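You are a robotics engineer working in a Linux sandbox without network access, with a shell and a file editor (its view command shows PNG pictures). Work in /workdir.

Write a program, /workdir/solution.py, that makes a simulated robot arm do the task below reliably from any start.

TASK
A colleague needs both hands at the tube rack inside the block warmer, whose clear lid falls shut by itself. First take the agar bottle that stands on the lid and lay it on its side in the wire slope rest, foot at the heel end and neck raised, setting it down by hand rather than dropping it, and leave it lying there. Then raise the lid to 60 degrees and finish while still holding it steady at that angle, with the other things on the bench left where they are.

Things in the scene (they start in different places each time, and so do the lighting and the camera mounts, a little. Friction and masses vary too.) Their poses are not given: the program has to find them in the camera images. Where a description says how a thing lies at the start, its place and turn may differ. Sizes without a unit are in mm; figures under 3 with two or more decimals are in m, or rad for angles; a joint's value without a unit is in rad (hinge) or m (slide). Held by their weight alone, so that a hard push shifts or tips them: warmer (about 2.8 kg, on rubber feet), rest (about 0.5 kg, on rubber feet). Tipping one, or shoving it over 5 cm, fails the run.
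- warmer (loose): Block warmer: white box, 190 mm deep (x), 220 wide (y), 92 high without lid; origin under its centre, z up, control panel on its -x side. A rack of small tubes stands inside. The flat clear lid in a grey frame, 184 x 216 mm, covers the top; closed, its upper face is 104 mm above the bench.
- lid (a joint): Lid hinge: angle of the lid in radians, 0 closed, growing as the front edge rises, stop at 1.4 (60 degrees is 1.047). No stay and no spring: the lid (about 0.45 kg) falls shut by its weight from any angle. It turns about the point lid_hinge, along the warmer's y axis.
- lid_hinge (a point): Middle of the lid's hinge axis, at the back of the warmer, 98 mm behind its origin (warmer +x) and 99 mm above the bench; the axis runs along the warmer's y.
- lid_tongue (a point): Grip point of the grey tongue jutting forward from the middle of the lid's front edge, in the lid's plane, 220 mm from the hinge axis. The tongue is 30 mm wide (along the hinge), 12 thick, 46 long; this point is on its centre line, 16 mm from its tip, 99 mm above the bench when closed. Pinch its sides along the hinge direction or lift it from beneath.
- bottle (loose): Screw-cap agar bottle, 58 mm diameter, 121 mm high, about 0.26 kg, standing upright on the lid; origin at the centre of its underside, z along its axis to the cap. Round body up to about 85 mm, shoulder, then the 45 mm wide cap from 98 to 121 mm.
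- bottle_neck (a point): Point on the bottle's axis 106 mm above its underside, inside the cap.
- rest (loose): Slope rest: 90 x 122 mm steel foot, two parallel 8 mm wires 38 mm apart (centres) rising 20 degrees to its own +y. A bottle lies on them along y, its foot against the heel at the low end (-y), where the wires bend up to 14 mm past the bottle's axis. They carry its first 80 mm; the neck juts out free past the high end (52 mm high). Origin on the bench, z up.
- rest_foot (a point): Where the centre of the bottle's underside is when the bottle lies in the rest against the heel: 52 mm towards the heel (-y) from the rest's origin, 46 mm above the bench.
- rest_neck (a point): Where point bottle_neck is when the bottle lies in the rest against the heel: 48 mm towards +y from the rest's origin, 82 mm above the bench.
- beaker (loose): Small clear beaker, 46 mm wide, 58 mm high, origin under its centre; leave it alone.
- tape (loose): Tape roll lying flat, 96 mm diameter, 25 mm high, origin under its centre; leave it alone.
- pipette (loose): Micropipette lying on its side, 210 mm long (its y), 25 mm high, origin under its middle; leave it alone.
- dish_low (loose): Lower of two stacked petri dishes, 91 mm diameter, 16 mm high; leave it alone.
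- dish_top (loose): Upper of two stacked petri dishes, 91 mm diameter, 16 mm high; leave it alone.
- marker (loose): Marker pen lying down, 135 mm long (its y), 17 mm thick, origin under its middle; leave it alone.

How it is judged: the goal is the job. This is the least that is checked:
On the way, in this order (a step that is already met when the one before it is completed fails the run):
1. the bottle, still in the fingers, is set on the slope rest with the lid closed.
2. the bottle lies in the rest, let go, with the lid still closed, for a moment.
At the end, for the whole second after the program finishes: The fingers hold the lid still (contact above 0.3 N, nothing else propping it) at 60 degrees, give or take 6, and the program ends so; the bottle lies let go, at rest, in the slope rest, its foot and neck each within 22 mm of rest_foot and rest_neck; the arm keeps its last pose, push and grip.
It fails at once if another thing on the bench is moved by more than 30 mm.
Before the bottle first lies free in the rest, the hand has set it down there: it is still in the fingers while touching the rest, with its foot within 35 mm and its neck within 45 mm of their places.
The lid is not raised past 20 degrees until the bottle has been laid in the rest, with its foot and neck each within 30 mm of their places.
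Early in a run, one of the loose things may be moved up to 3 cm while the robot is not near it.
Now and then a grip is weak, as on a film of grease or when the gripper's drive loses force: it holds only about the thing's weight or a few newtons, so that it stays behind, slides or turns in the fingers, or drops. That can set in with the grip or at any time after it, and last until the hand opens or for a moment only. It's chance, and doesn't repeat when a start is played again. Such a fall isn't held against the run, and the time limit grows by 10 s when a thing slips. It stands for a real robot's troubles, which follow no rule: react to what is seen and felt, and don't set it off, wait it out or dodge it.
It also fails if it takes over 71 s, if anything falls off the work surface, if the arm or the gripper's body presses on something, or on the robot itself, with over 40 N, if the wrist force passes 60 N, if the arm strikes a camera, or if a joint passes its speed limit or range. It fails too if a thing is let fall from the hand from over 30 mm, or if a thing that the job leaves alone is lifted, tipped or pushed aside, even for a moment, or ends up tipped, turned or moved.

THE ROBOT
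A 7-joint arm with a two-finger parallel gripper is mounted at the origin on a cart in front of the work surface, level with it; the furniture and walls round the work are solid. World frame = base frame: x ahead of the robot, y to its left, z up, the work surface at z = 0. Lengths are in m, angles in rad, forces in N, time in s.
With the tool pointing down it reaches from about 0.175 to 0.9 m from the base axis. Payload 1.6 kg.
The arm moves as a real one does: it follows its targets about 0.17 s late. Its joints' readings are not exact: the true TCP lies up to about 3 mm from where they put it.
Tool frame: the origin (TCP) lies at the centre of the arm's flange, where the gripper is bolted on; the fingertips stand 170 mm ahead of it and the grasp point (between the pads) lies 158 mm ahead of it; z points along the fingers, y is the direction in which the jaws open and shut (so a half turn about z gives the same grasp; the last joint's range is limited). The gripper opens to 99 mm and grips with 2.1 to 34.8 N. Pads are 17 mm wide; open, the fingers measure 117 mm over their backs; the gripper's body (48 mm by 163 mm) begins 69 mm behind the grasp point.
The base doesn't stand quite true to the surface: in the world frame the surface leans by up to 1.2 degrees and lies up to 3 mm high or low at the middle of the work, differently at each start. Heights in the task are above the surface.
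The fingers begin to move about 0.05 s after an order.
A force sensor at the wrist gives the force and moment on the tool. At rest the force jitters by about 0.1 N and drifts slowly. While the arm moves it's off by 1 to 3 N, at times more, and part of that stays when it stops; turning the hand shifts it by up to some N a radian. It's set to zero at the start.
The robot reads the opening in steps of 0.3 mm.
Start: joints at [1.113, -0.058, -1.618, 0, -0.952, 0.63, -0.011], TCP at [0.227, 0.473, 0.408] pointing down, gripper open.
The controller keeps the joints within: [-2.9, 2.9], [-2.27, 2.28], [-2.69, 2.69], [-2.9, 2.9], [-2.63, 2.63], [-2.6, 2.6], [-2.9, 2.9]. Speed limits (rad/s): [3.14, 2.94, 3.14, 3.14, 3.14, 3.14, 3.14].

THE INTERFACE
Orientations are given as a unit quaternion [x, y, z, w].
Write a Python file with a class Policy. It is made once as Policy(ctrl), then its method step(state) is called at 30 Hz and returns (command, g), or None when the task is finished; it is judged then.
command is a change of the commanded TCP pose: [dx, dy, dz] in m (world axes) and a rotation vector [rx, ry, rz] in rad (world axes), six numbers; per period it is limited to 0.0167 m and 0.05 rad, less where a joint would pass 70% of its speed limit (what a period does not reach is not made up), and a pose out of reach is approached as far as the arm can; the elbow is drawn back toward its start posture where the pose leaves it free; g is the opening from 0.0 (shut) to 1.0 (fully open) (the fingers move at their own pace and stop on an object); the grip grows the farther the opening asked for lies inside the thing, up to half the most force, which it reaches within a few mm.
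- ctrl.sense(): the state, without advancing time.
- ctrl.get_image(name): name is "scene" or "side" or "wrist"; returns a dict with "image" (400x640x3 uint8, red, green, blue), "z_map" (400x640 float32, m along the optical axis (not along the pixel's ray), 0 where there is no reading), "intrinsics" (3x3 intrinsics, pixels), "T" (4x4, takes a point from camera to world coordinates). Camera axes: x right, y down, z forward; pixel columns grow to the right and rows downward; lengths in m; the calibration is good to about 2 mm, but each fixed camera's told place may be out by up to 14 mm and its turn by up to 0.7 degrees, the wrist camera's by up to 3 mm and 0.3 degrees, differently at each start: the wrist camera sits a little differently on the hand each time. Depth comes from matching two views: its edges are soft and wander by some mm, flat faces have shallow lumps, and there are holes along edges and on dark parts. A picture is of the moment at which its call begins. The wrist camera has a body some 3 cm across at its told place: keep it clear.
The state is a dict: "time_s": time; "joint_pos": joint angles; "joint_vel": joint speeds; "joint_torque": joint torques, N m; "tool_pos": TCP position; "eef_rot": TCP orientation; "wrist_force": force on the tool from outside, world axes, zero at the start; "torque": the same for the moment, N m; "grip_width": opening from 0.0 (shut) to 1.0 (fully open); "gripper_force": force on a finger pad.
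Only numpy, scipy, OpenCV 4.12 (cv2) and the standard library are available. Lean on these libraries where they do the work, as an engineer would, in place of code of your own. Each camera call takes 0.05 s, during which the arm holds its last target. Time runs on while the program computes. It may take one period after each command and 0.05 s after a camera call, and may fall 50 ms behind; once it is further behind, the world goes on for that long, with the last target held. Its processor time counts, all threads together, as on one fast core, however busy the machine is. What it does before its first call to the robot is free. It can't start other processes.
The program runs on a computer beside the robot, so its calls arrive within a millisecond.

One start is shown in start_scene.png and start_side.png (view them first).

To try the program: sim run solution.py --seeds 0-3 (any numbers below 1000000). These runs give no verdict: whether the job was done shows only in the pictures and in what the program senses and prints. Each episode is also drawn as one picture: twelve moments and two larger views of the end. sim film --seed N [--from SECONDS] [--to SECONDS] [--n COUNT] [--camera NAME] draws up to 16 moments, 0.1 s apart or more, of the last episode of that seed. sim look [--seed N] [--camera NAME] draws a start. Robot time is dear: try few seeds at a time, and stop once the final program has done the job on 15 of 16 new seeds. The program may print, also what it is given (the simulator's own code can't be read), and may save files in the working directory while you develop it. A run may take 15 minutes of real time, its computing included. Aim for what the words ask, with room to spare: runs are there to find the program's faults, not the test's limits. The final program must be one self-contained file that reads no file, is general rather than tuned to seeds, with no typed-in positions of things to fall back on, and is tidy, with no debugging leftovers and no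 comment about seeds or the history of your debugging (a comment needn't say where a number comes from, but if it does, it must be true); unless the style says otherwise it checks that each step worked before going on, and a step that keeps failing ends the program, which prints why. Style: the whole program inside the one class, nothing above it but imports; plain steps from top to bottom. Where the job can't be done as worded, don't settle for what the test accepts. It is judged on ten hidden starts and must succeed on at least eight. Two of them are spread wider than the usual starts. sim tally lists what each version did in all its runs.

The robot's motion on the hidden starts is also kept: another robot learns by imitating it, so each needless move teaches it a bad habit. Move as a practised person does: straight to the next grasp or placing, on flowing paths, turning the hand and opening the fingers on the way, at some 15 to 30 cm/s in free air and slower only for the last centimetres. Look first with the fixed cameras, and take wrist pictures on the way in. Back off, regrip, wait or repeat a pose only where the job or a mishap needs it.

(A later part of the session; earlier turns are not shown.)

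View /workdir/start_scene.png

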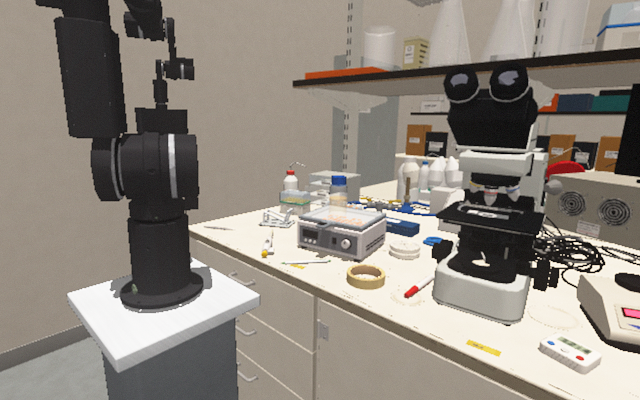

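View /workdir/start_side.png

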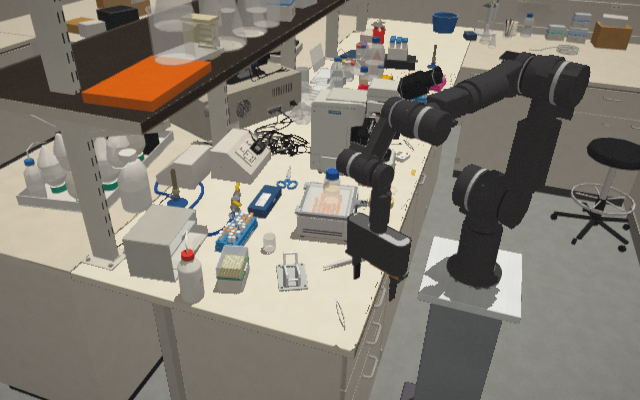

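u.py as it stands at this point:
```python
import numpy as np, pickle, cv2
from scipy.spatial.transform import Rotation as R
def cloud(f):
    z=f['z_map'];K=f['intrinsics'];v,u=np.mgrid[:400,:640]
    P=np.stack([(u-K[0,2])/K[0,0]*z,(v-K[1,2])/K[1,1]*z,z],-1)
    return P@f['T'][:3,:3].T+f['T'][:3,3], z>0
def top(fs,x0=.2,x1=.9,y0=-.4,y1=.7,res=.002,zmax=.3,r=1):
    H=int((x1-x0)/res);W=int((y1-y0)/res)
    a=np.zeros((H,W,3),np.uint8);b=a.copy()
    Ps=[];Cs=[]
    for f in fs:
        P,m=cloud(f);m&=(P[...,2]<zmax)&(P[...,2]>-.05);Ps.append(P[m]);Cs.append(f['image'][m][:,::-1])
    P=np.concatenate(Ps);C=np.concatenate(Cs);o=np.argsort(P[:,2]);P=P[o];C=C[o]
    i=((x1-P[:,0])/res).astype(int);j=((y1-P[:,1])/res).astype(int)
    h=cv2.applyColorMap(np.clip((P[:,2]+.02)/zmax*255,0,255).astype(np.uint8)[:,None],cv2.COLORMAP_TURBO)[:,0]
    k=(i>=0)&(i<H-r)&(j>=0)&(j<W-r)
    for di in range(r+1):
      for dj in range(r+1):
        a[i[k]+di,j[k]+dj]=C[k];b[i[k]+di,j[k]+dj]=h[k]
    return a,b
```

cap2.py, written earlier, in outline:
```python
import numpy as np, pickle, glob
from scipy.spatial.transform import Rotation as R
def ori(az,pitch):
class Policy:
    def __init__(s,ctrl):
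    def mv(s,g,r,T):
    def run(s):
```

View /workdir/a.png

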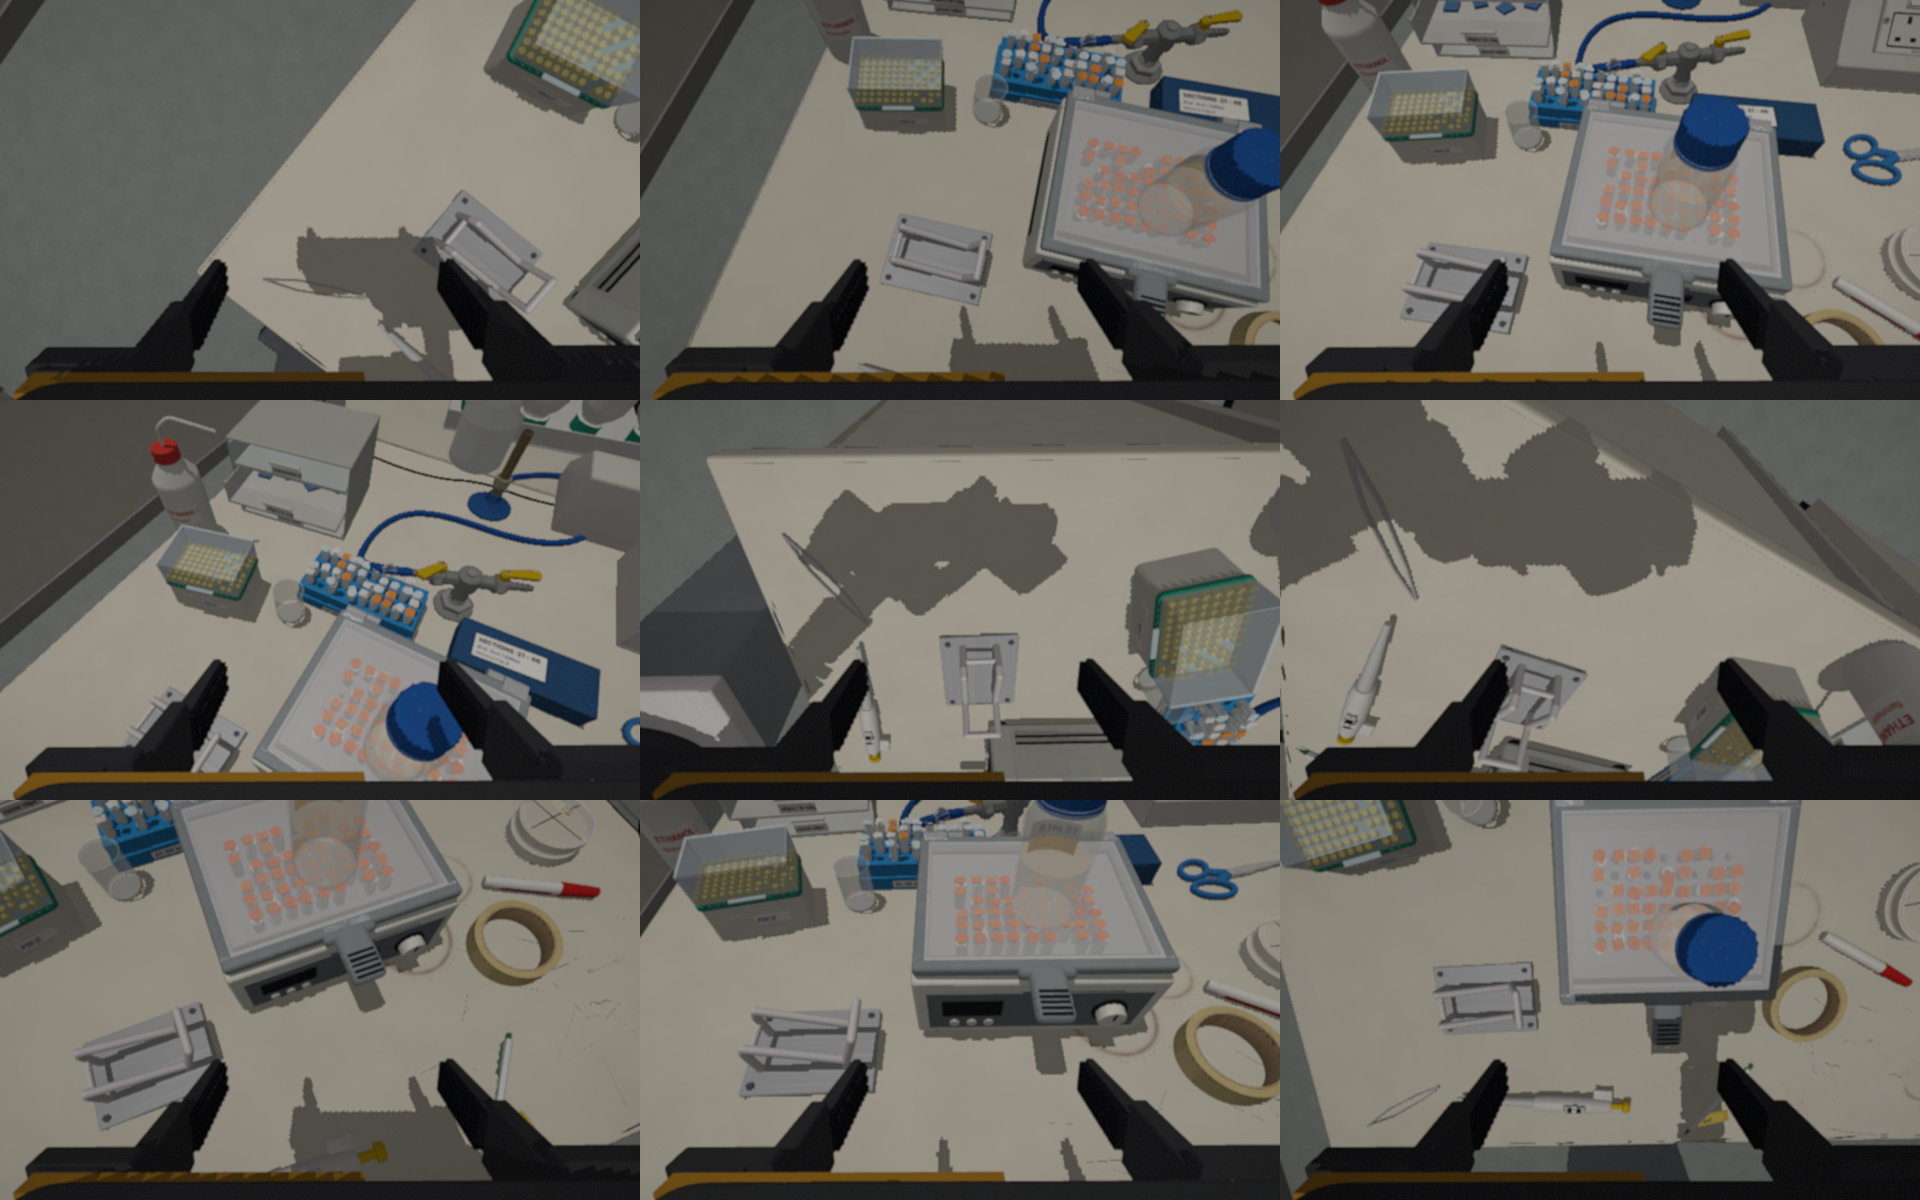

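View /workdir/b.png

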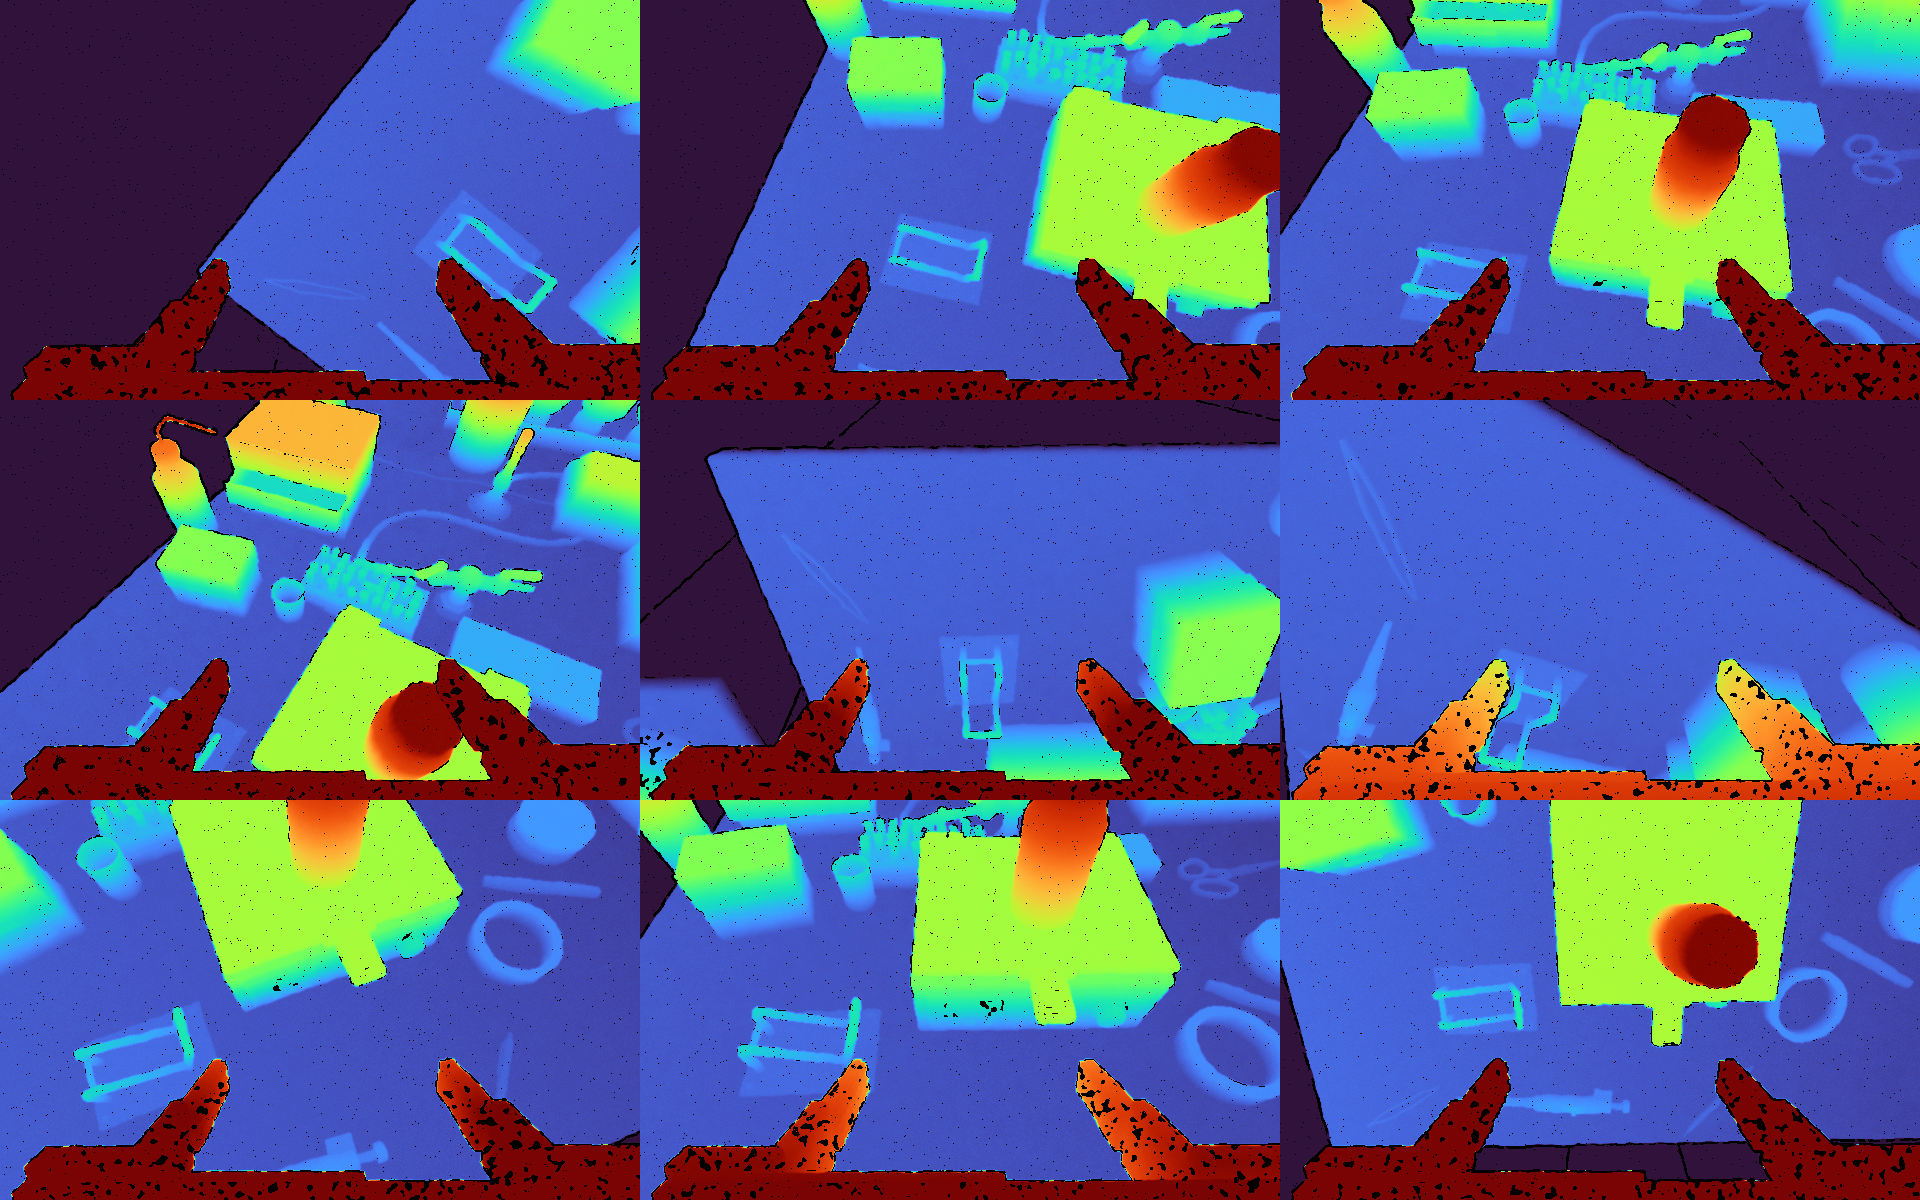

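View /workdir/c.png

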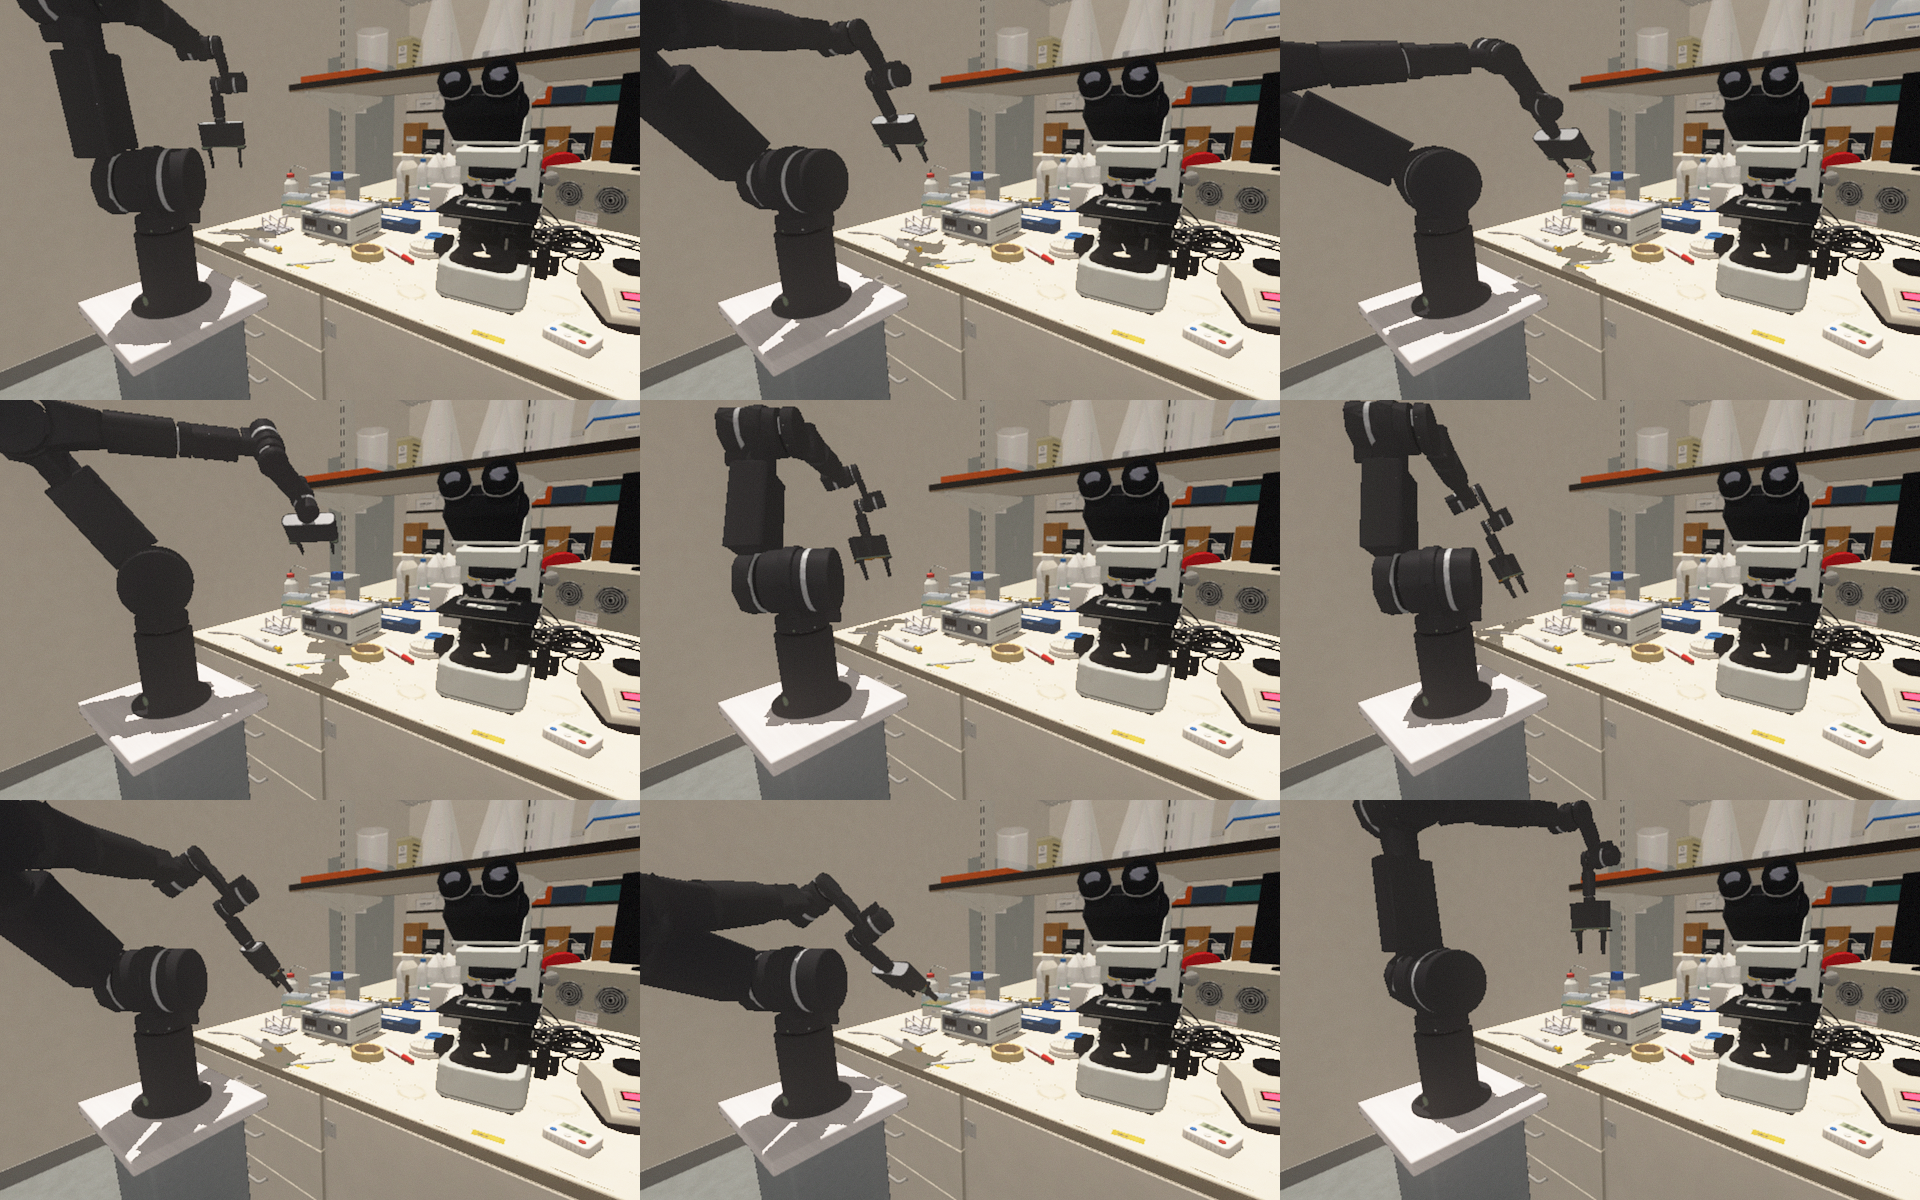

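```bash
cd /workdir; cat > kin.py <<'E'
from u import *
from scipy.optimize import least_squares
log,im=pickle.load(open('d/mv0.pkl','rb'))
Q=np.array([l[0]['joint_pos'] for l in log]);P=np.array([l[0]['tool_pos'] for l in log]);O=R.from_quat([l[0]['eef_rot'] for l in log])
def fk(x,Q):
    w=x[:21].reshape(7,3);w=w/np.linalg.norm(w,axis=1)[:,None];c=x[21:42].reshape(7,3)
    p=np.tile(x[42:45],(len(Q),1));r=R.from_rotvec(np.tile(x[45:48],(len(Q),1)))
    for i in range(6,-1,-1):
        ri=R.from_rotvec(Q[:,i:i+1]*w[i]);p=ri.apply(p-c[i])+c[i];r=ri*r
    return p,r
best=None
import itertools
for s3,s5,s6 in itertools.product([1,-1],repeat=3):
    w=np.array([[0,0,1],[0,1,0],[0,s3,0],[0,0,1],[0,s5,0],[0,s6,0],[0,0,1.]]);c=np.array([[0,0,z] for z in(0,.35,.75,1,1.2,1.35,1.4)])
    x0=np.r_[w.ravel(),c.ravel(),0,0,1.45,0,0,0]
    def res(x):
        p,r=fk(x,Q[::5]);return np.r_[(p-P[::5]).ravel(),.3*(r*O[::5].inv()).as_rotvec().ravel(),1e-4*(x-x0)]
    o=least_squares(res,x0,max_nfev=40)
    print(s3,s5,s6,o.cost)
    if best is None or o.cost<best.cost:best=o
x=best.x;np.set_printoptions(precision=4,suppress=True);w=x[:21].reshape(7,3);print(w/np.linalg.norm(w,axis=1)[:,None],x[21:42].reshape(7,3),x[42:]);np.save('d/kin.npy',x)
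C=np.array([l[1] for l in log])
for k in range(3,8):print(k,np.abs(P[k:]-C[:-k]).max(0),np.abs(P[k:]-C[:-k]).mean(0))
print(np.diff([l[0]['time_s'] for l in log])[40:52])
E
python3 kin.py
```

```text
1 1 1 0.0001275388476959507
1 1 -1 0.07030643428883192
1 -1 1 0.07876003221394273
1 -1 -1 0.028425441968205272
-1 1 1 3.384083211693777e-05
-1 1 -1 0.0014644569762512288
-1 -1 1 2.2503875327997678e-10
-1 -1 -1 7.971416837091438e-09
[[ 0.  0.  1.]
 [-0.  1.  0.]
 [ 0. -1. -0.]
 [-0. -0.  1.]
 [ 0. -1. -0.]
 [-0.  1.  0.]
 [ 0. -0.  1.]] [[-0.      0.     -0.    ]
 [-0.      0.      0.279 ]
 [-0.     -0.      0.6395]
 [ 0.      0.0135  1.    ]
 [-0.     -0.      1.1073]
 [ 0.     -0.      1.2396]
 [ 0.      0.0059  1.4   ]] [ 0.      0.0059  1.3681  0.     -0.      0.    ]
3 [0.0155 0.0162 0.0103] [0.0027 0.0049 0.002 ]
4 [0.0068 0.0065 0.0044] [0.0011 0.0021 0.0011]
5 [0.0032 0.0033 0.0033] [0.0006 0.001  0.0009]
6 [0.0107 0.0129 0.0084] [0.0022 0.0038 0.0017]
7 [0.0194 0.0225 0.0145] [0.0039 0.0066 0.0027]
[0.0334 0.0333 0.0333 0.0334 0.0333 0.0333 0.1834 0.0333 0.0333 0.0334
 0.0333 0.0333]
```

```bash
cd /workdir; cat > ik.py <<'E'
from u import *
from cap2 import ori
W=np.array([[0,0,1],[0,1,0],[0,-1,0],[0,0,1],[0,-1,0],[0,1,0],[0,0,1.]]);C=np.array([[0,0,0],[0,0,.279],[0,0,.6395],[0,.0135,1],[0,0,1.1073],[0,0,1.2396],[0,.0059,1.3]])
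q0=np.array([1.113,-0.058,-1.618,0,-0.952,0.63,-0.011]);lim=np.array([2.9,2.27,2.69,2.9,2.63,2.6,2.9])
def fk(q):
    r=np.eye(3);t=np.zeros(3);A=[];O=[]
    for i in range(7):
        A.append(r@W[i]);O.append(r@C[i]+t);ri=cv2.Rodrigues(W[i]*q[i])[0];t=t+r@(C[i]-ri@C[i]);r=r@ri
    p=r@[0,.0059,1.3681]+t;A=np.array(A);O=np.array(O)
    return p,r,np.r_[np.cross(A,p-O).T,A.T],O
def ik(g,r,q=q0):
    q=q.copy();p=np.array(g)-r.apply([0,0,.158])
    for i in range(150):
        a,b,J,O=fk(q);e=np.r_[p-a,(r*R.from_matrix(b).inv()).as_rotvec()];Ji=J.T@np.linalg.inv(J@J.T+1e-5*np.eye(6))
        d=Ji@e+.2*(np.eye(7)-Ji@J)@(q0-q);q=np.clip(q+d*min(1,.2/abs(d).max()),-lim,lim)
    return q,np.linalg.norm(e),O
if __name__=='__main__':
  np.set_printoptions(precision=2,suppress=True,linewidth=150)
  print(ik([.4,.05,.17],ori(0,40))[0],ik([.48,.4,.13],ori(120,115))[0])
  for name,gs,azs,ps in[('bottle',[[.48,0,.165],[.56,0.05,.165]],[0,20,40],[35,45]),('tongue',[[.36,0,.1],[.42,.05,.1]],[-30,0,30],[45,55,65]),('place',[[.42,.3,.065],[.55,.52,.065]],[45,90,135],[115]),('open',[[.6,0,.29]],[-30,0,30],[90,115])]:
    for g in gs:
      for az in azs:
        for p in ps:
          q,e,O=ik(g,ori(az,p));print(name,g,az,p,q,round(e,3),O[2],O[4])
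E
python3 ik.py
```

```text
[ 0.54 -1.31 -2.69 -0.49 -1.18 -0.17  0.65] [ 0.93  0.39 -1.43 -0.4  -0.82  0.69 -1.1 ]
bottle [0.48, 0, 0.165] 0 35 [-0.06 -1.02 -2.67  0.1  -0.79 -0.26 -0.12] 0.0 [-0.31  0.02  0.47] [ 0.16 -0.01  0.43]
bottle [0.48, 0, 0.165] 0 45 [-0.03 -0.84 -2.51  0.04 -0.82 -0.14 -0.05] 0.0 [-0.27  0.01  0.52] [ 0.2  -0.01  0.47]
bottle [0.48, 0, 0.165] 20 35 [-0.45 -1.07 -2.69  0.88 -0.32  0.54 -1.2 ] 0.127 [-0.29  0.14  0.45] [ 0.14 -0.06  0.42]
bottle [0.48, 0, 0.165] 20 45 [-0.39 -0.86 -2.59  0.66 -0.5   0.39 -1.02] 0.0 [-0.25  0.1   0.51] [ 0.17 -0.07  0.43]
bottle [0.48, 0, 0.165] 40 35 [-0.66 -0.58 -2.53  1.04 -0.51  0.68 -1.78] 0.0 [-0.16  0.12  0.58] [ 0.19 -0.14  0.4 ]
bottle [0.48, 0, 0.165] 40 45 [-0.56 -0.57 -2.43  0.83 -0.58  0.57 -1.56] 0.0 [-0.17  0.1   0.58] [ 0.22 -0.13  0.44]
bottle [0.56, 0.05, 0.165] 0 35 [ 0.2  -0.64 -2.57 -0.58 -0.34 -0.03  0.68] 0.0 [-0.21 -0.04  0.57] [0.22 0.05 0.41]
bottle [0.56, 0.05, 0.165] 0 45 [ 0.18 -0.49 -2.34 -0.25 -0.64 -0.11  0.34] 0.0 [-0.17 -0.03  0.6 ] [0.28 0.05 0.47]
bottle [0.56, 0.05, 0.165] 20 35 [-0.18 -0.61 -2.57  1.01 -0.18  0.33 -1.26] 0.0 [-0.2   0.04  0.57] [ 0.22 -0.03  0.39]
bottle [0.56, 0.05, 0.165] 20 45 [-0.16 -0.52 -2.4   0.61 -0.42  0.22 -0.89] 0.0 [-0.18  0.03  0.59] [ 0.26 -0.04  0.44]
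bottle [0.56, 0.05, 0.165] 40 35 [-0.42 -0.35 -2.38  1.12 -0.45  0.5  -1.74] 0.0 [-0.11  0.05  0.62] [ 0.27 -0.11  0.4 ]
bottle [0.56, 0.05, 0.165] 40 45 [-0.34 -0.34 -2.27  0.85 -0.52  0.42 -1.46] 0.0 [-0.11  0.04  0.62] [ 0.3  -0.1   0.44]
tongue [0.36, 0, 0.1] -30 45 [ 0.88 -1.07 -2.69 -0.79 -1.12  0.23  1.55] 0.099 [-0.2  -0.24  0.45] [0.09 0.12 0.44]
tongue [0.36, 0, 0.1] -30 55 [ 0.6  -0.95 -2.64 -0.58 -1.05  0.17  1.27] 0.0 [-0.24 -0.17  0.49] [0.14 0.1  0.44]
tongue [0.36, 0, 0.1] -30 65 [ 0.36 -0.79 -2.49 -0.36 -1.04  0.14  0.98] 0.0 [-0.24 -0.09  0.53] [0.19 0.07 0.48]
tongue [0.36, 0, 0.1] 0 45 [-0.13 -1.38 -2.69  0.11 -1.38 -0.42 -0.15] 0.107 [-0.35  0.05  0.35] [ 0.1  -0.01  0.47]
tongue [0.36, 0, 0.1] 0 55 [-0.05 -1.09 -2.63  0.04 -1.23 -0.24 -0.06] 0.0 [-0.32  0.02  0.45] [ 0.15 -0.01  0.46]
tongue [0.36, 0, 0.1] 0 65 [-0.03 -0.9  -2.52  0.02 -1.11 -0.02 -0.04] 0.0 [-0.28  0.01  0.5 ] [ 0.19 -0.01  0.48]
tongue [0.36, 0, 0.1] 30 45 [-0.95 -1.25 -2.69  0.78 -1.11  0.39 -1.51] 0.148 [-0.2   0.28  0.39] [ 0.07 -0.1   0.44]
tongue [0.36, 0, 0.1] 30 55 [-0.65 -1.08 -2.69  0.58 -0.95  0.36 -1.26] 0.0 [-0.25  0.19  0.45] [ 0.12 -0.09  0.42]
tongue [0.36, 0, 0.1] 30 65 [-0.41 -0.86 -2.53  0.37 -0.96  0.27 -1.01] 0.0 [-0.25  0.11  0.51] [ 0.18 -0.08  0.47]
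tongue [0.42, 0.05, 0.1] -30 45 [ 0.77 -0.65 -2.61 -0.86 -0.78  0.33  1.67] 0.0 [-0.16 -0.15  0.57] [0.15 0.16 0.4 ]
tongue [0.42, 0.05, 0.1] -30 55 [ 0.61 -0.6  -2.49 -0.63 -0.82  0.24  1.39] 0.0 [-0.17 -0.12  0.58] [0.2  0.14 0.44]
tongue [0.42, 0.05, 0.1] -30 65 [ 0.44 -0.51 -2.35 -0.4  -0.88  0.2   1.11] 0.0 [-0.16 -0.07  0.59] [0.25 0.12 0.47]
tongue [0.42, 0.05, 0.1] 0 45 [ 0.38 -1.04 -2.69 -0.4  -0.94 -0.19  0.58] 0.046 [-0.29 -0.12  0.46] [0.14 0.06 0.43]
tongue [0.42, 0.05, 0.1] 0 55 [ 0.25 -0.81 -2.55 -0.2  -0.93 -0.12  0.34] 0.0 [-0.25 -0.06  0.53] [0.19 0.05 0.45]
tongue [0.42, 0.05, 0.1] 0 65 [ 0.18 -0.64 -2.41 -0.09 -0.91  0.04  0.22] 0.0 [-0.21 -0.04  0.57] [0.24 0.04 0.48]
tongue [0.42, 0.05, 0.1] 30 45 [-0.45 -1.11 -2.69  0.73 -0.65  0.42 -1.22] 0.138 [-0.29  0.14  0.44] [ 0.13 -0.06  0.43]
tongue [0.42, 0.05, 0.1] 30 55 [-0.29 -0.84 -2.61  0.52 -0.69  0.3  -1.02] 0.0 [-0.26  0.08  0.52] [ 0.18 -0.05  0.42]
tongue [0.42, 0.05, 0.1] 30 65 [-0.15 -0.63 -2.42  0.31 -0.81  0.22 -0.79] 0.0 [-0.21  0.03  0.57] [ 0.24 -0.03  0.47]
place [0.42, 0.3, 0.065] 45 115 [ 0.65  0.43 -1.48 -0.06 -0.89  0.77 -0.13] 0.0 [0.12 0.09 0.61] [0.47 0.36 0.45]
place [0.42, 0.3, 0.065] 90 115 [ 0.83  0.33 -1.62 -0.29 -0.88  0.64 -0.68] 0.0 [0.08 0.09 0.62] [0.37 0.41 0.45]
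place [0.42, 0.3, 0.065] 135 115 [ 0.93  0.12 -1.89 -0.46 -0.84  0.39 -1.25] 0.0 [0.02 0.03 0.64] [0.28 0.38 0.44]
place [0.55, 0.52, 0.065] 45 115 [ 0.76  1.05 -0.63 -0.01 -0.6   1.3  -0.03] 0.0 [0.23 0.21 0.46] [0.57 0.53 0.41]
place [0.55, 0.52, 0.065] 90 115 [ 0.88  0.94 -0.8  -0.28 -0.64  1.1  -0.69] 0.0 [0.19 0.22 0.49] [0.48 0.58 0.42]
place [0.55, 0.52, 0.065] 135 115 [ 0.95  0.7  -1.16 -0.44 -0.65  0.73 -1.3 ] 0.0 [0.14 0.19 0.55] [0.39 0.56 0.43]
open [0.6, 0, 0.29] -30 90 [-0.01  0.12 -1.37 -0.   -0.9   0.75  0.51] 0.0 [ 0.04 -0.    0.64] [ 0.51 -0.01  0.67]
open [0.6, 0, 0.29] -30 115 [-0.12  0.43 -1.05  0.19 -0.91  1.15  0.46] 0.0 [ 0.15 -0.02  0.61] [ 0.61 -0.07  0.64]
open [0.6, 0, 0.29] 0 90 [-0.01  0.12 -1.37 -0.   -0.9   0.75 -0.01] 0.0 [ 0.04 -0.    0.64] [ 0.51 -0.01  0.67]
open [0.6, 0, 0.29] 0 115 [-0.01  0.48 -0.99 -0.   -0.92  1.19 -0.01] 0.0 [ 0.17 -0.    0.6 ] [ 0.63 -0.    0.65]
open [0.6, 0, 0.29] 30 90 [-0.01  0.12 -1.37 -0.   -0.9   0.75 -0.53] 0.0 [ 0.04 -0.    0.64] [ 0.51 -0.01  0.67]
open [0.6, 0, 0.29] 30 115 [ 0.11  0.44 -1.05 -0.19 -0.93  1.12 -0.47] 0.0 [0.15 0.02 0.61] [0.62 0.07 0.65]
```

```bash
cd /workdir; cat >> u.py <<'E'
def level(P,m):
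    Q=P[m&(abs(P[...,2])<.04)&(P[...,0]>.27)&(P[...,0]<.75)&(P[...,1]>-.3)&(P[...,1]<.62)][::3]
    A=np.c_[Q[:,:2],np.ones(len(Q))];c=np.r_[0,0,np.median(Q[:,2])]
    for t in(.015,.008,.005,.003):
        k=abs(A@c-Q[:,2])<t;c=np.linalg.lstsq(A[k],Q[k,2],rcond=None)[0]
    P=P.copy();P[...,2]-=P[...,0]*c[0]+P[...,1]*c[1]+c[2];return P,c
E
python3 -c "
from u import *
np.set_printoptions(precision=4,suppress=True)
rows=[]
for k in range(6):
    d=pickle.load(open(f'd/start{k}.pkl','rb'));r=[]
    for n,sl in(('side',np.s_[190:320,220:380]),('scene',np.s_[175:240,235:315])):
        P,m=cloud(d[n]);P,c=level(P,m);print(n,c)
        h=cv2.applyColorMap(np.clip((P[...,2]+.01)/.08*255,0,255).astype(np.uint8),cv2.COLORMAP_TURBO);h[~m]=0
        r.append(cv2.resize(h[sl],(480,390),interpolation=0))
    rows.append(np.hstack(r))
cv2.imwrite('b.png',np.hstack([np.vstack(rows[:3]),np.vstack(rows[3:])]))
log,im=pickle.load(open('d/mv0.pkl','rb'))
Ps=[]
for i,f in enumerate(im[1:]):
    P,m=cloud(f['wrist']);P,c=level(P,m);print(c);Ps.append(P[m])
def plot(Ps,ax,o,s=4000,sz=(640,480)):
    a=np.full((sz[1],sz[0],3),255,np.uint8)
    for g in np.arange(-1,1,.01):
        u=int((g-o[0])*s+sz[0]/2);v=int(sz[1]/2-(g-o[1])*s);col=(150,)*3 if round(g*100)%5==0 else (225,)*3
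        cv2.line(a,(u,0),(u,sz[1]),col);cv2.line(a,(0,v),(sz[0],v),col)
    for k,P in enumerate(Ps):
        u=((P[:,ax[0]]-o[0])*s+sz[0]/2).astype(int);v=(sz[1]/2-(P[:,ax[1]]-o[1])*s).astype(int);m=(u>=0)&(u<sz[0]-1)&(v>=0)&(v<sz[1]-1)
        for e in(0,1):a[v[m],u[m]+e]=[(255,0,0),(0,160,0),(0,0,255),(0,0,0),(200,0,200)][k%5]
    return a
S=[P[(abs(P[:,0]-.49)<.06)&(abs(P[:,1]-.31)<.08)&(P[:,2]>.002)&(P[:,2]<.09)] for P in [Ps[i] for i in(1,4,6,7,8)]]
S2=[P[P[:,2]>.012] for P in S]
f=im[2];P,m=cloud(f['wrist']);G=R.from_quat(f['st']['eef_rot']).inv().apply(P[m]-f['st']['tool_pos']);G=G[G[:,2]<.18]
B=[P[(np.hypot(P[:,0]-.56,P[:,1]-.03)<.06)&(P[:,2]>.1)&(P[:,2]<.235)] for P in [Ps[i] for i in(1,2,7,8)]]
c=np.median(B[3][B[3][:,2]>.22],0);print(c)
B=[np.c_[np.hypot(*(P[:,:2]-c[:2]).T),P[:,2]-.104] for P in B]
cv2.imwrite('a.png',np.vstack([np.hstack([plot(S2,(1,0),(.31,.49)),plot(S,(1,2),(.31,.04)),plot(S,(0,2),(.49,.04))]),np.hstack([plot([G],(1,2),(0,.13),3500),plot([G],(0,2),(0,.13)),plot(B,(0,1),(0,.06),3500)])]))
import inspect
"

```

View /workdir/a.png

View /workdir/b.png

```text
side [ 0.0239 -0.0075  0.0029]
scene [ 0.0244  0.0025 -0.0191]
side [ 0.012   0.0167 -0.0171]
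scene [ 0.0068  0.0266 -0.0012]
side [-0.0077  0.0138 -0.016 ]
scene [-0.0066  0.0215  0.0184]
side [-0.0191 -0.0023  0.0116]
scene [-0.0133  0.0064  0.0075]
side [ 0.0001  0.0241 -0.0076]
scene [ 0.0004  0.0149 -0.0039]
side [-0.0183 -0.0021 -0.0029]
scene [-0.0154 -0.0044  0.0143]
[-0.0049  0.0143  0.0043]
[-0.0023  0.0124  0.0032]
[-0.0012  0.0113  0.0026]
[-0.0006  0.0103  0.0023]
[-0.0082  0.0106  0.0081]
[-0.0074  0.0073  0.009 ]
[-0.0025  0.013   0.003 ]
[-0.0028  0.0103  0.0026]
[-0.0018  0.0174  0.0045]
[ 0.5837 -0.0106  0.2254]
```

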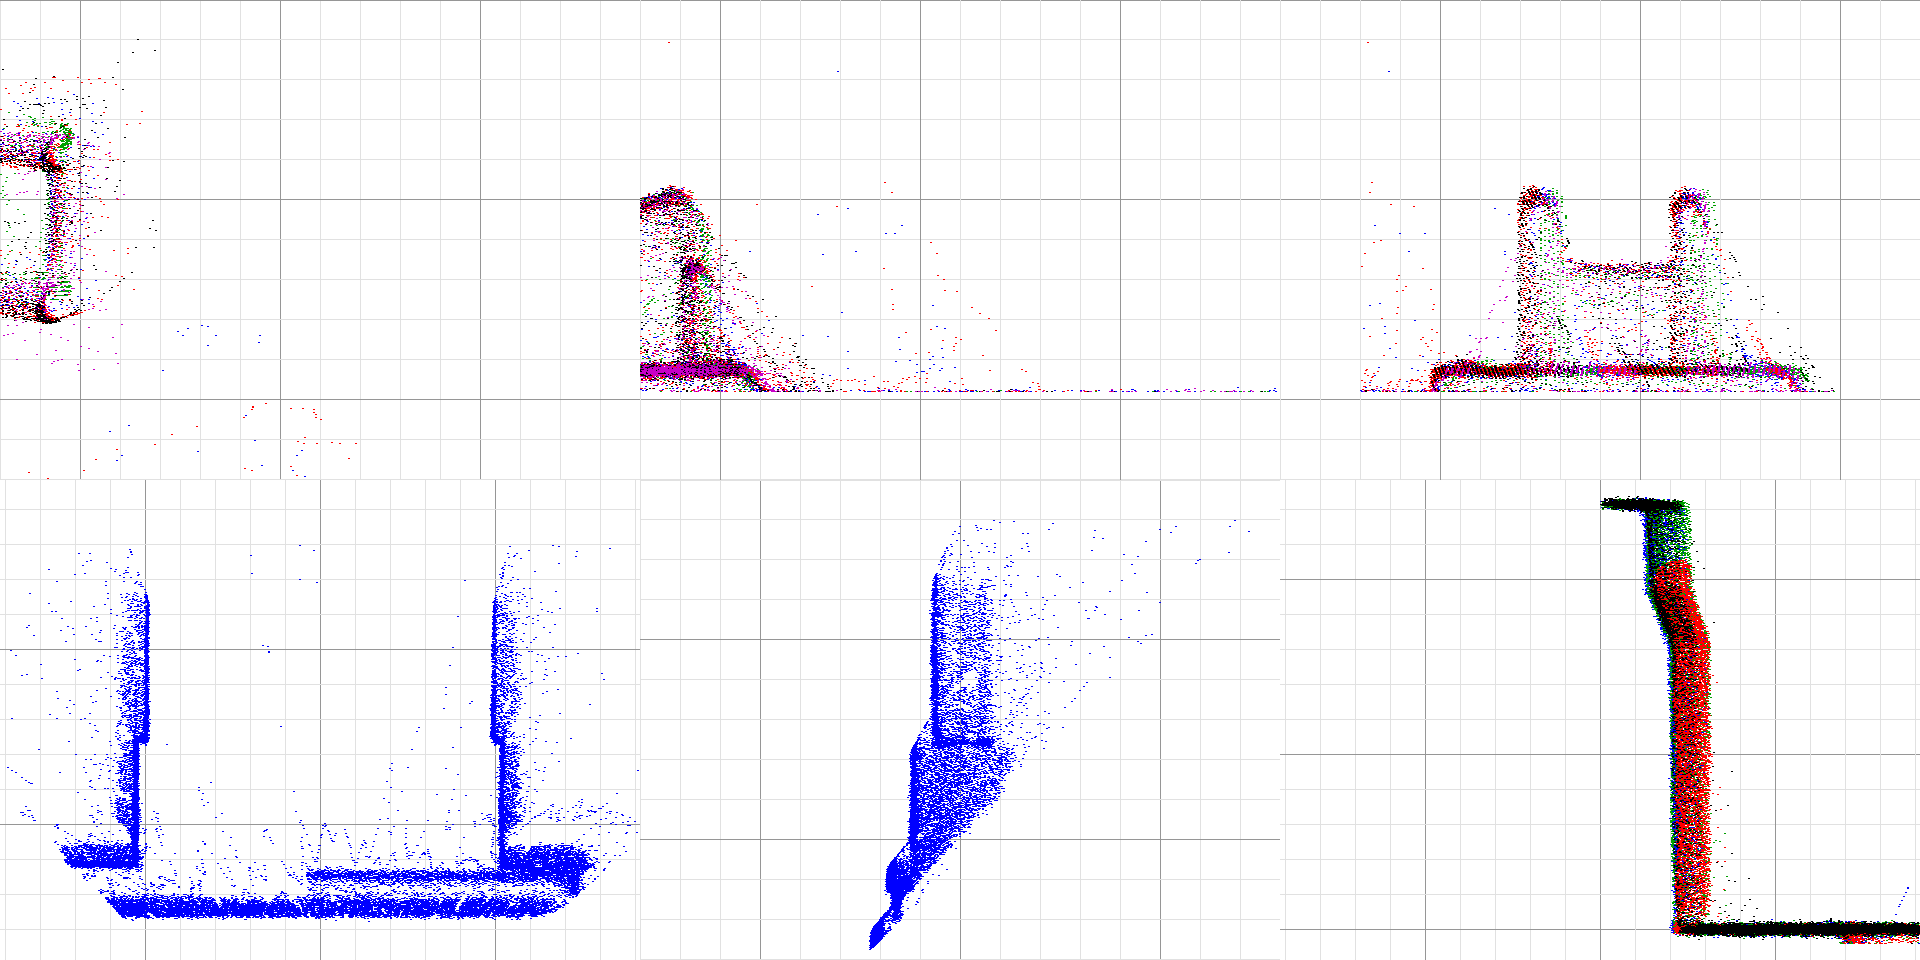

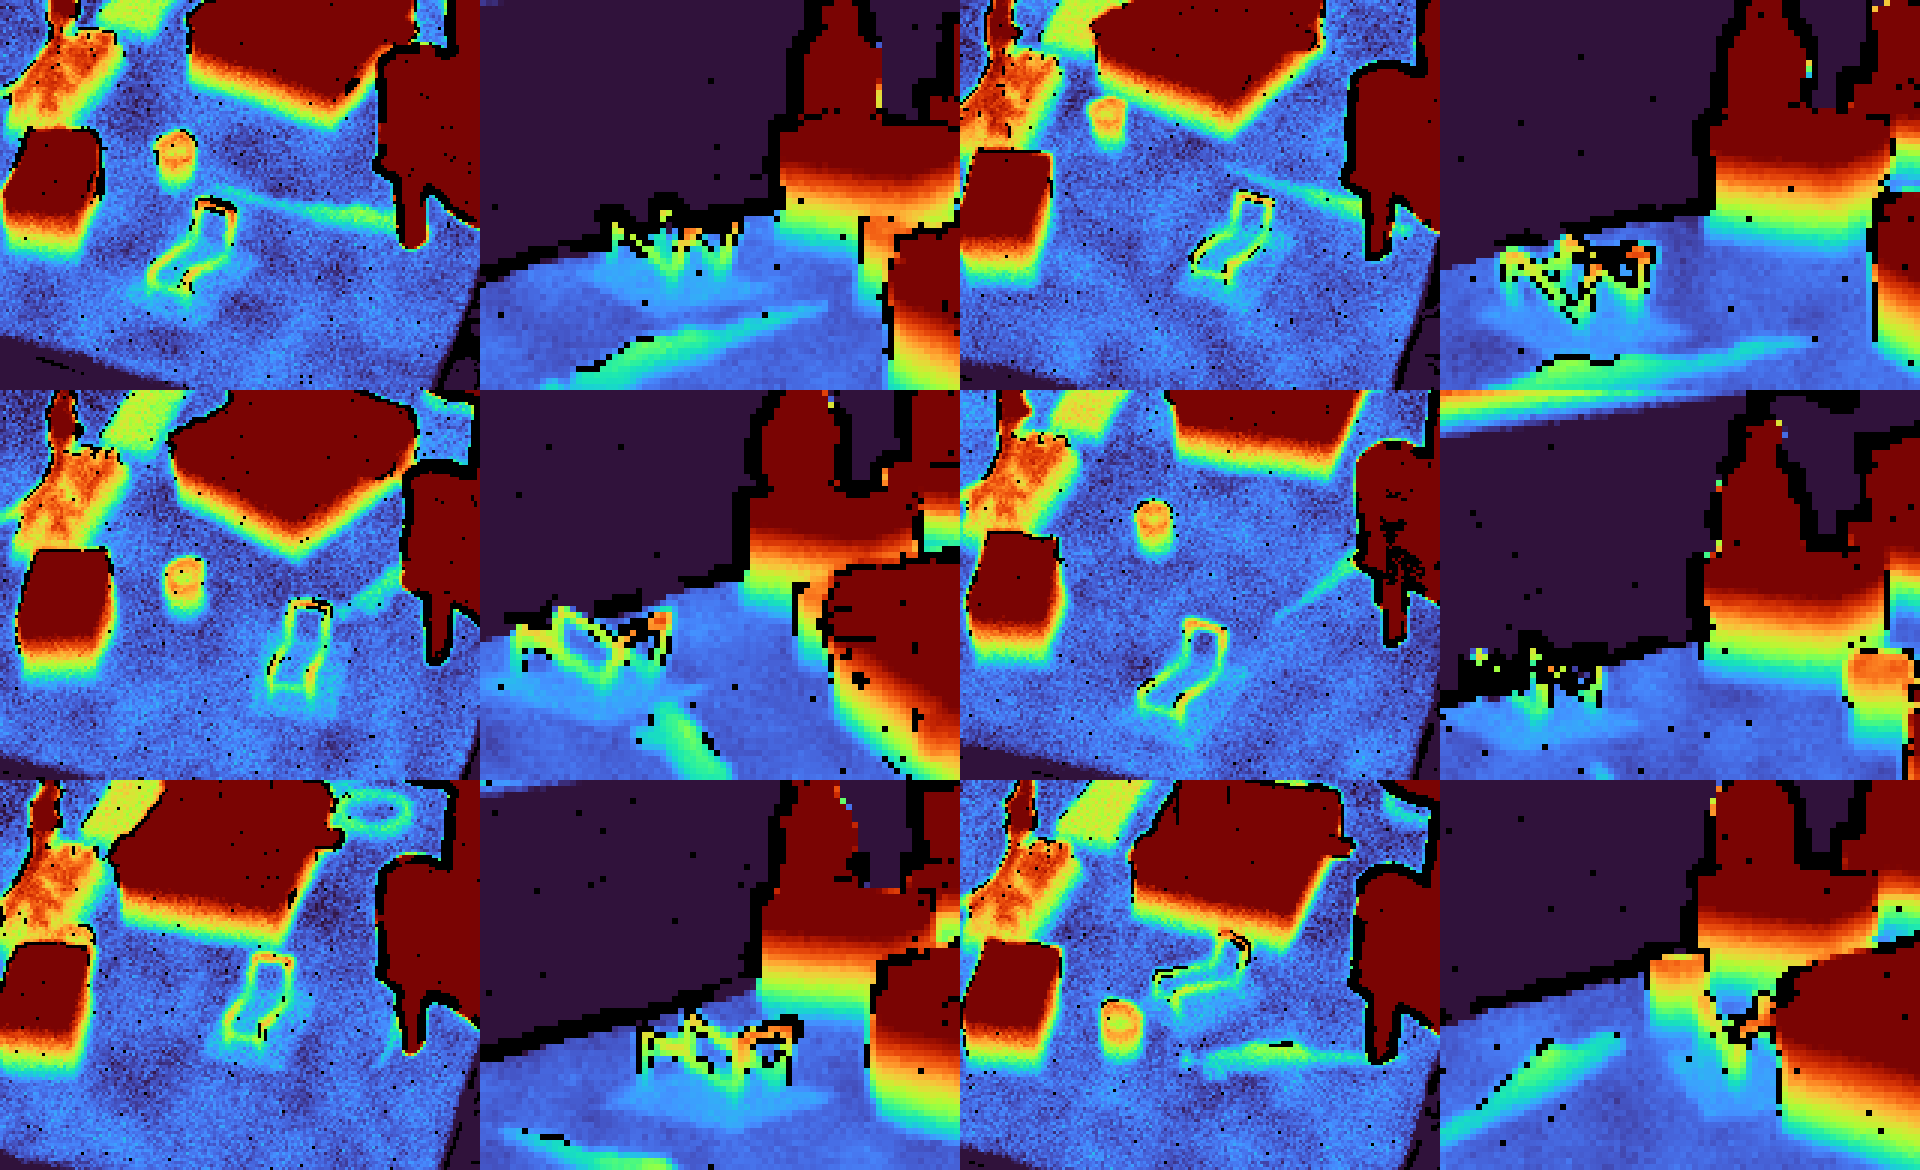

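```bash
cd /workdir; python3 -c "
from u import *
from ik import *
for k in range(6):
    d=pickle.load(open(f'd/start{k}.pkl','rb'))
    for n in('side','scene'):
        P,m=cloud(d[n]);P,c=level(P,m);h=cv2.cvtColor(d[n]['image'],cv2.COLOR_RGB2HSV)
        b=m&(h[...,0]>95)&(h[...,0]<130)&(h[...,1]>120)&(P[...,0]<.9)&(abs(P[...,1])<.6)
        a=b&(P[...,2]>.18)&(P[...,2]<.24);print(n,a.sum(),np.percentile(h[a],[10,50,90],axis=0).T.ravel(),np.percentile(h[b&~a],[10,50,90],axis=0).T.ravel())
for g in([.48,0,.165],[.56,0,.165],[.36,0,.1],[.42,0,.1],[.36,.2,.03]):
  for az in(0,30):
    for p in(48,55,62,70):
        r=ori(az,p);q,e,O=ik(g,r);w=np.array(g)-r.apply([0,0,.2865]);print(g,az,p,q[2].round(2),round(e,3),np.hypot(*w[:2]).round(3),w[2].round(3))
"
```

```text
side 94 [107.  108.  108.  159.  179.  187.   81.   93.5 160.7] [101. 104. 106. 128. 146. 182.  73. 117. 178.]
scene 133 [108.  109.  111.  137.4 208.  231.8   9.   94.  160.8] [104. 106. 115. 137. 170. 214.   8.  61. 148.]
side 106 [107.  107.  108.  165.5 184.  191.5 109.  138.  162. ] [101.  104.  106.  132.  145.  185.   89.  116.  181.1]
scene 90 [107.9 109.  110.  141.7 210.5 225.   12.  112.  126.5] [104.  106.  110.  139.  170.  208.    8.   74.  149.9]
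side 94 [107.  108.  108.  156.1 181.  187.   98.  106.5 157. ] [101. 104. 107. 132. 154. 183. 100. 117. 175.]
scene 68 [110.  111.  112.  134.7 143.  163.6 101.7 106.  133. ] [106. 107. 108. 124. 142. 168. 120. 134. 185.]
side 83 [106.  107.  107.8 162.  176.  182.   93.2 101.  159. ] [100.  103.  105.  126.  150.  176.   96.  116.  170.8]
scene 111 [107. 108. 109. 151. 205. 221.  12. 112. 149.] [103. 105. 110. 143. 164. 206.   7.  73. 151.]
side 90 [106.  107.  108.  158.7 180.  189.   69.   92.5 171. ] [100.  103.  105.  129.  148.  181.   77.  123.  183.2]
scene 186 [103.  109.  120.  131.5 207.5 255.    3.   43.   93.5] [101.  107.  120.  128.  182.  255.    3.    9.  127.8]
side 36 [109.  109.  109.  141.  147.  151.  144.5 159.  161. ] [102.  102.  109.  124.  139.  154.  131.  163.  187.2]
scene 86 [110.  111.  112.  139.5 158.5 189.   87.5 100.  148.5] [105.  107.  109.  124.  144.  175.4 103.  128.  185. ]
[0.48, 0, 0.165] 0 48 -2.46 0.0 0.288 0.378
[0.48, 0, 0.165] 0 55 -2.36 0.0 0.316 0.4
[0.48, 0, 0.165] 0 62 -2.26 0.0 0.345 0.418
[0.48, 0, 0.165] 0 70 -2.14 0.0 0.382 0.434
[0.48, 0, 0.165] 30 48 -2.48 0.0 0.328 0.378
[0.48, 0, 0.165] 30 55 -2.35 0.0 0.348 0.4
[0.48, 0, 0.165] 30 62 -2.24 0.0 0.37 0.418
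[0.48, 0, 0.165] 30 70 -2.11 0.0 0.398 0.434
[0.56, 0, 0.165] 0 48 -2.3 0.0 0.368 0.378
[0.56, 0, 0.165] 0 55 -2.2 0.0 0.396 0.4
[0.56, 0, 0.165] 0 62 -2.09 0.0 0.425 0.418
[0.56, 0, 0.165] 0 70 -1.96 0.0 0.462 0.434
[0.56, 0, 0.165] 30 48 -2.27 0.0 0.405 0.378
[0.56, 0, 0.165] 30 55 -2.16 0.0 0.426 0.4
[0.56, 0, 0.165] 30 62 -2.05 0.0 0.449 0.418
[0.56, 0, 0.165] 30 70 -1.93 0.0 0.478 0.434
[0.36, 0, 0.1] 0 48 -2.69 0.036 0.168 0.313
[0.36, 0, 0.1] 0 55 -2.63 0.0 0.196 0.335
[0.36, 0, 0.1] 0 62 -2.55 0.0 0.225 0.353
[0.36, 0, 0.1] 0 70 -2.45 0.0 0.262 0.369
[0.36, 0, 0.1] 30 48 -2.69 0.108 0.216 0.313
[0.36, 0, 0.1] 30 55 -2.69 0.0 0.233 0.335
[0.36, 0, 0.1] 30 62 -2.57 0.0 0.253 0.353
[0.36, 0, 0.1] 30 70 -2.45 0.0 0.279 0.369
[0.42, 0, 0.1] 0 48 -2.65 0.0 0.228 0.313
[0.42, 0, 0.1] 0 55 -2.56 0.0 0.256 0.335
[0.42, 0, 0.1] 0 62 -2.46 0.0 0.285 0.353
[0.42, 0, 0.1] 0 70 -2.35 0.0 0.322 0.369
[0.42, 0, 0.1] 30 48 -2.69 0.027 0.271 0.313
[0.42, 0, 0.1] 30 55 -2.59 0.0 0.29 0.335
[0.42, 0, 0.1] 30 62 -2.46 0.0 0.311 0.353
[0.42, 0, 0.1] 30 70 -2.33 0.0 0.339 0.369
[0.36, 0.2, 0.03] 0 48 -2.69 0.085 0.261 0.243
[0.36, 0.2, 0.03] 0 55 -2.66 0.0 0.28 0.265
[0.36, 0.2, 0.03] 0 62 -2.54 0.0 0.301 0.283
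[0.36, 0.2, 0.03] 0 70 -2.41 0.0 0.33 0.299
[0.36, 0.2, 0.03] 30 48 -2.69 0.109 0.22 0.243
[0.36, 0.2, 0.03] 30 55 -2.66 0.0 0.248 0.265
[0.36, 0.2, 0.03] 30 62 -2.56 0.0 0.277 0.283
[0.36, 0.2, 0.03] 30 70 -2.44 0.0 0.314 0.299
```

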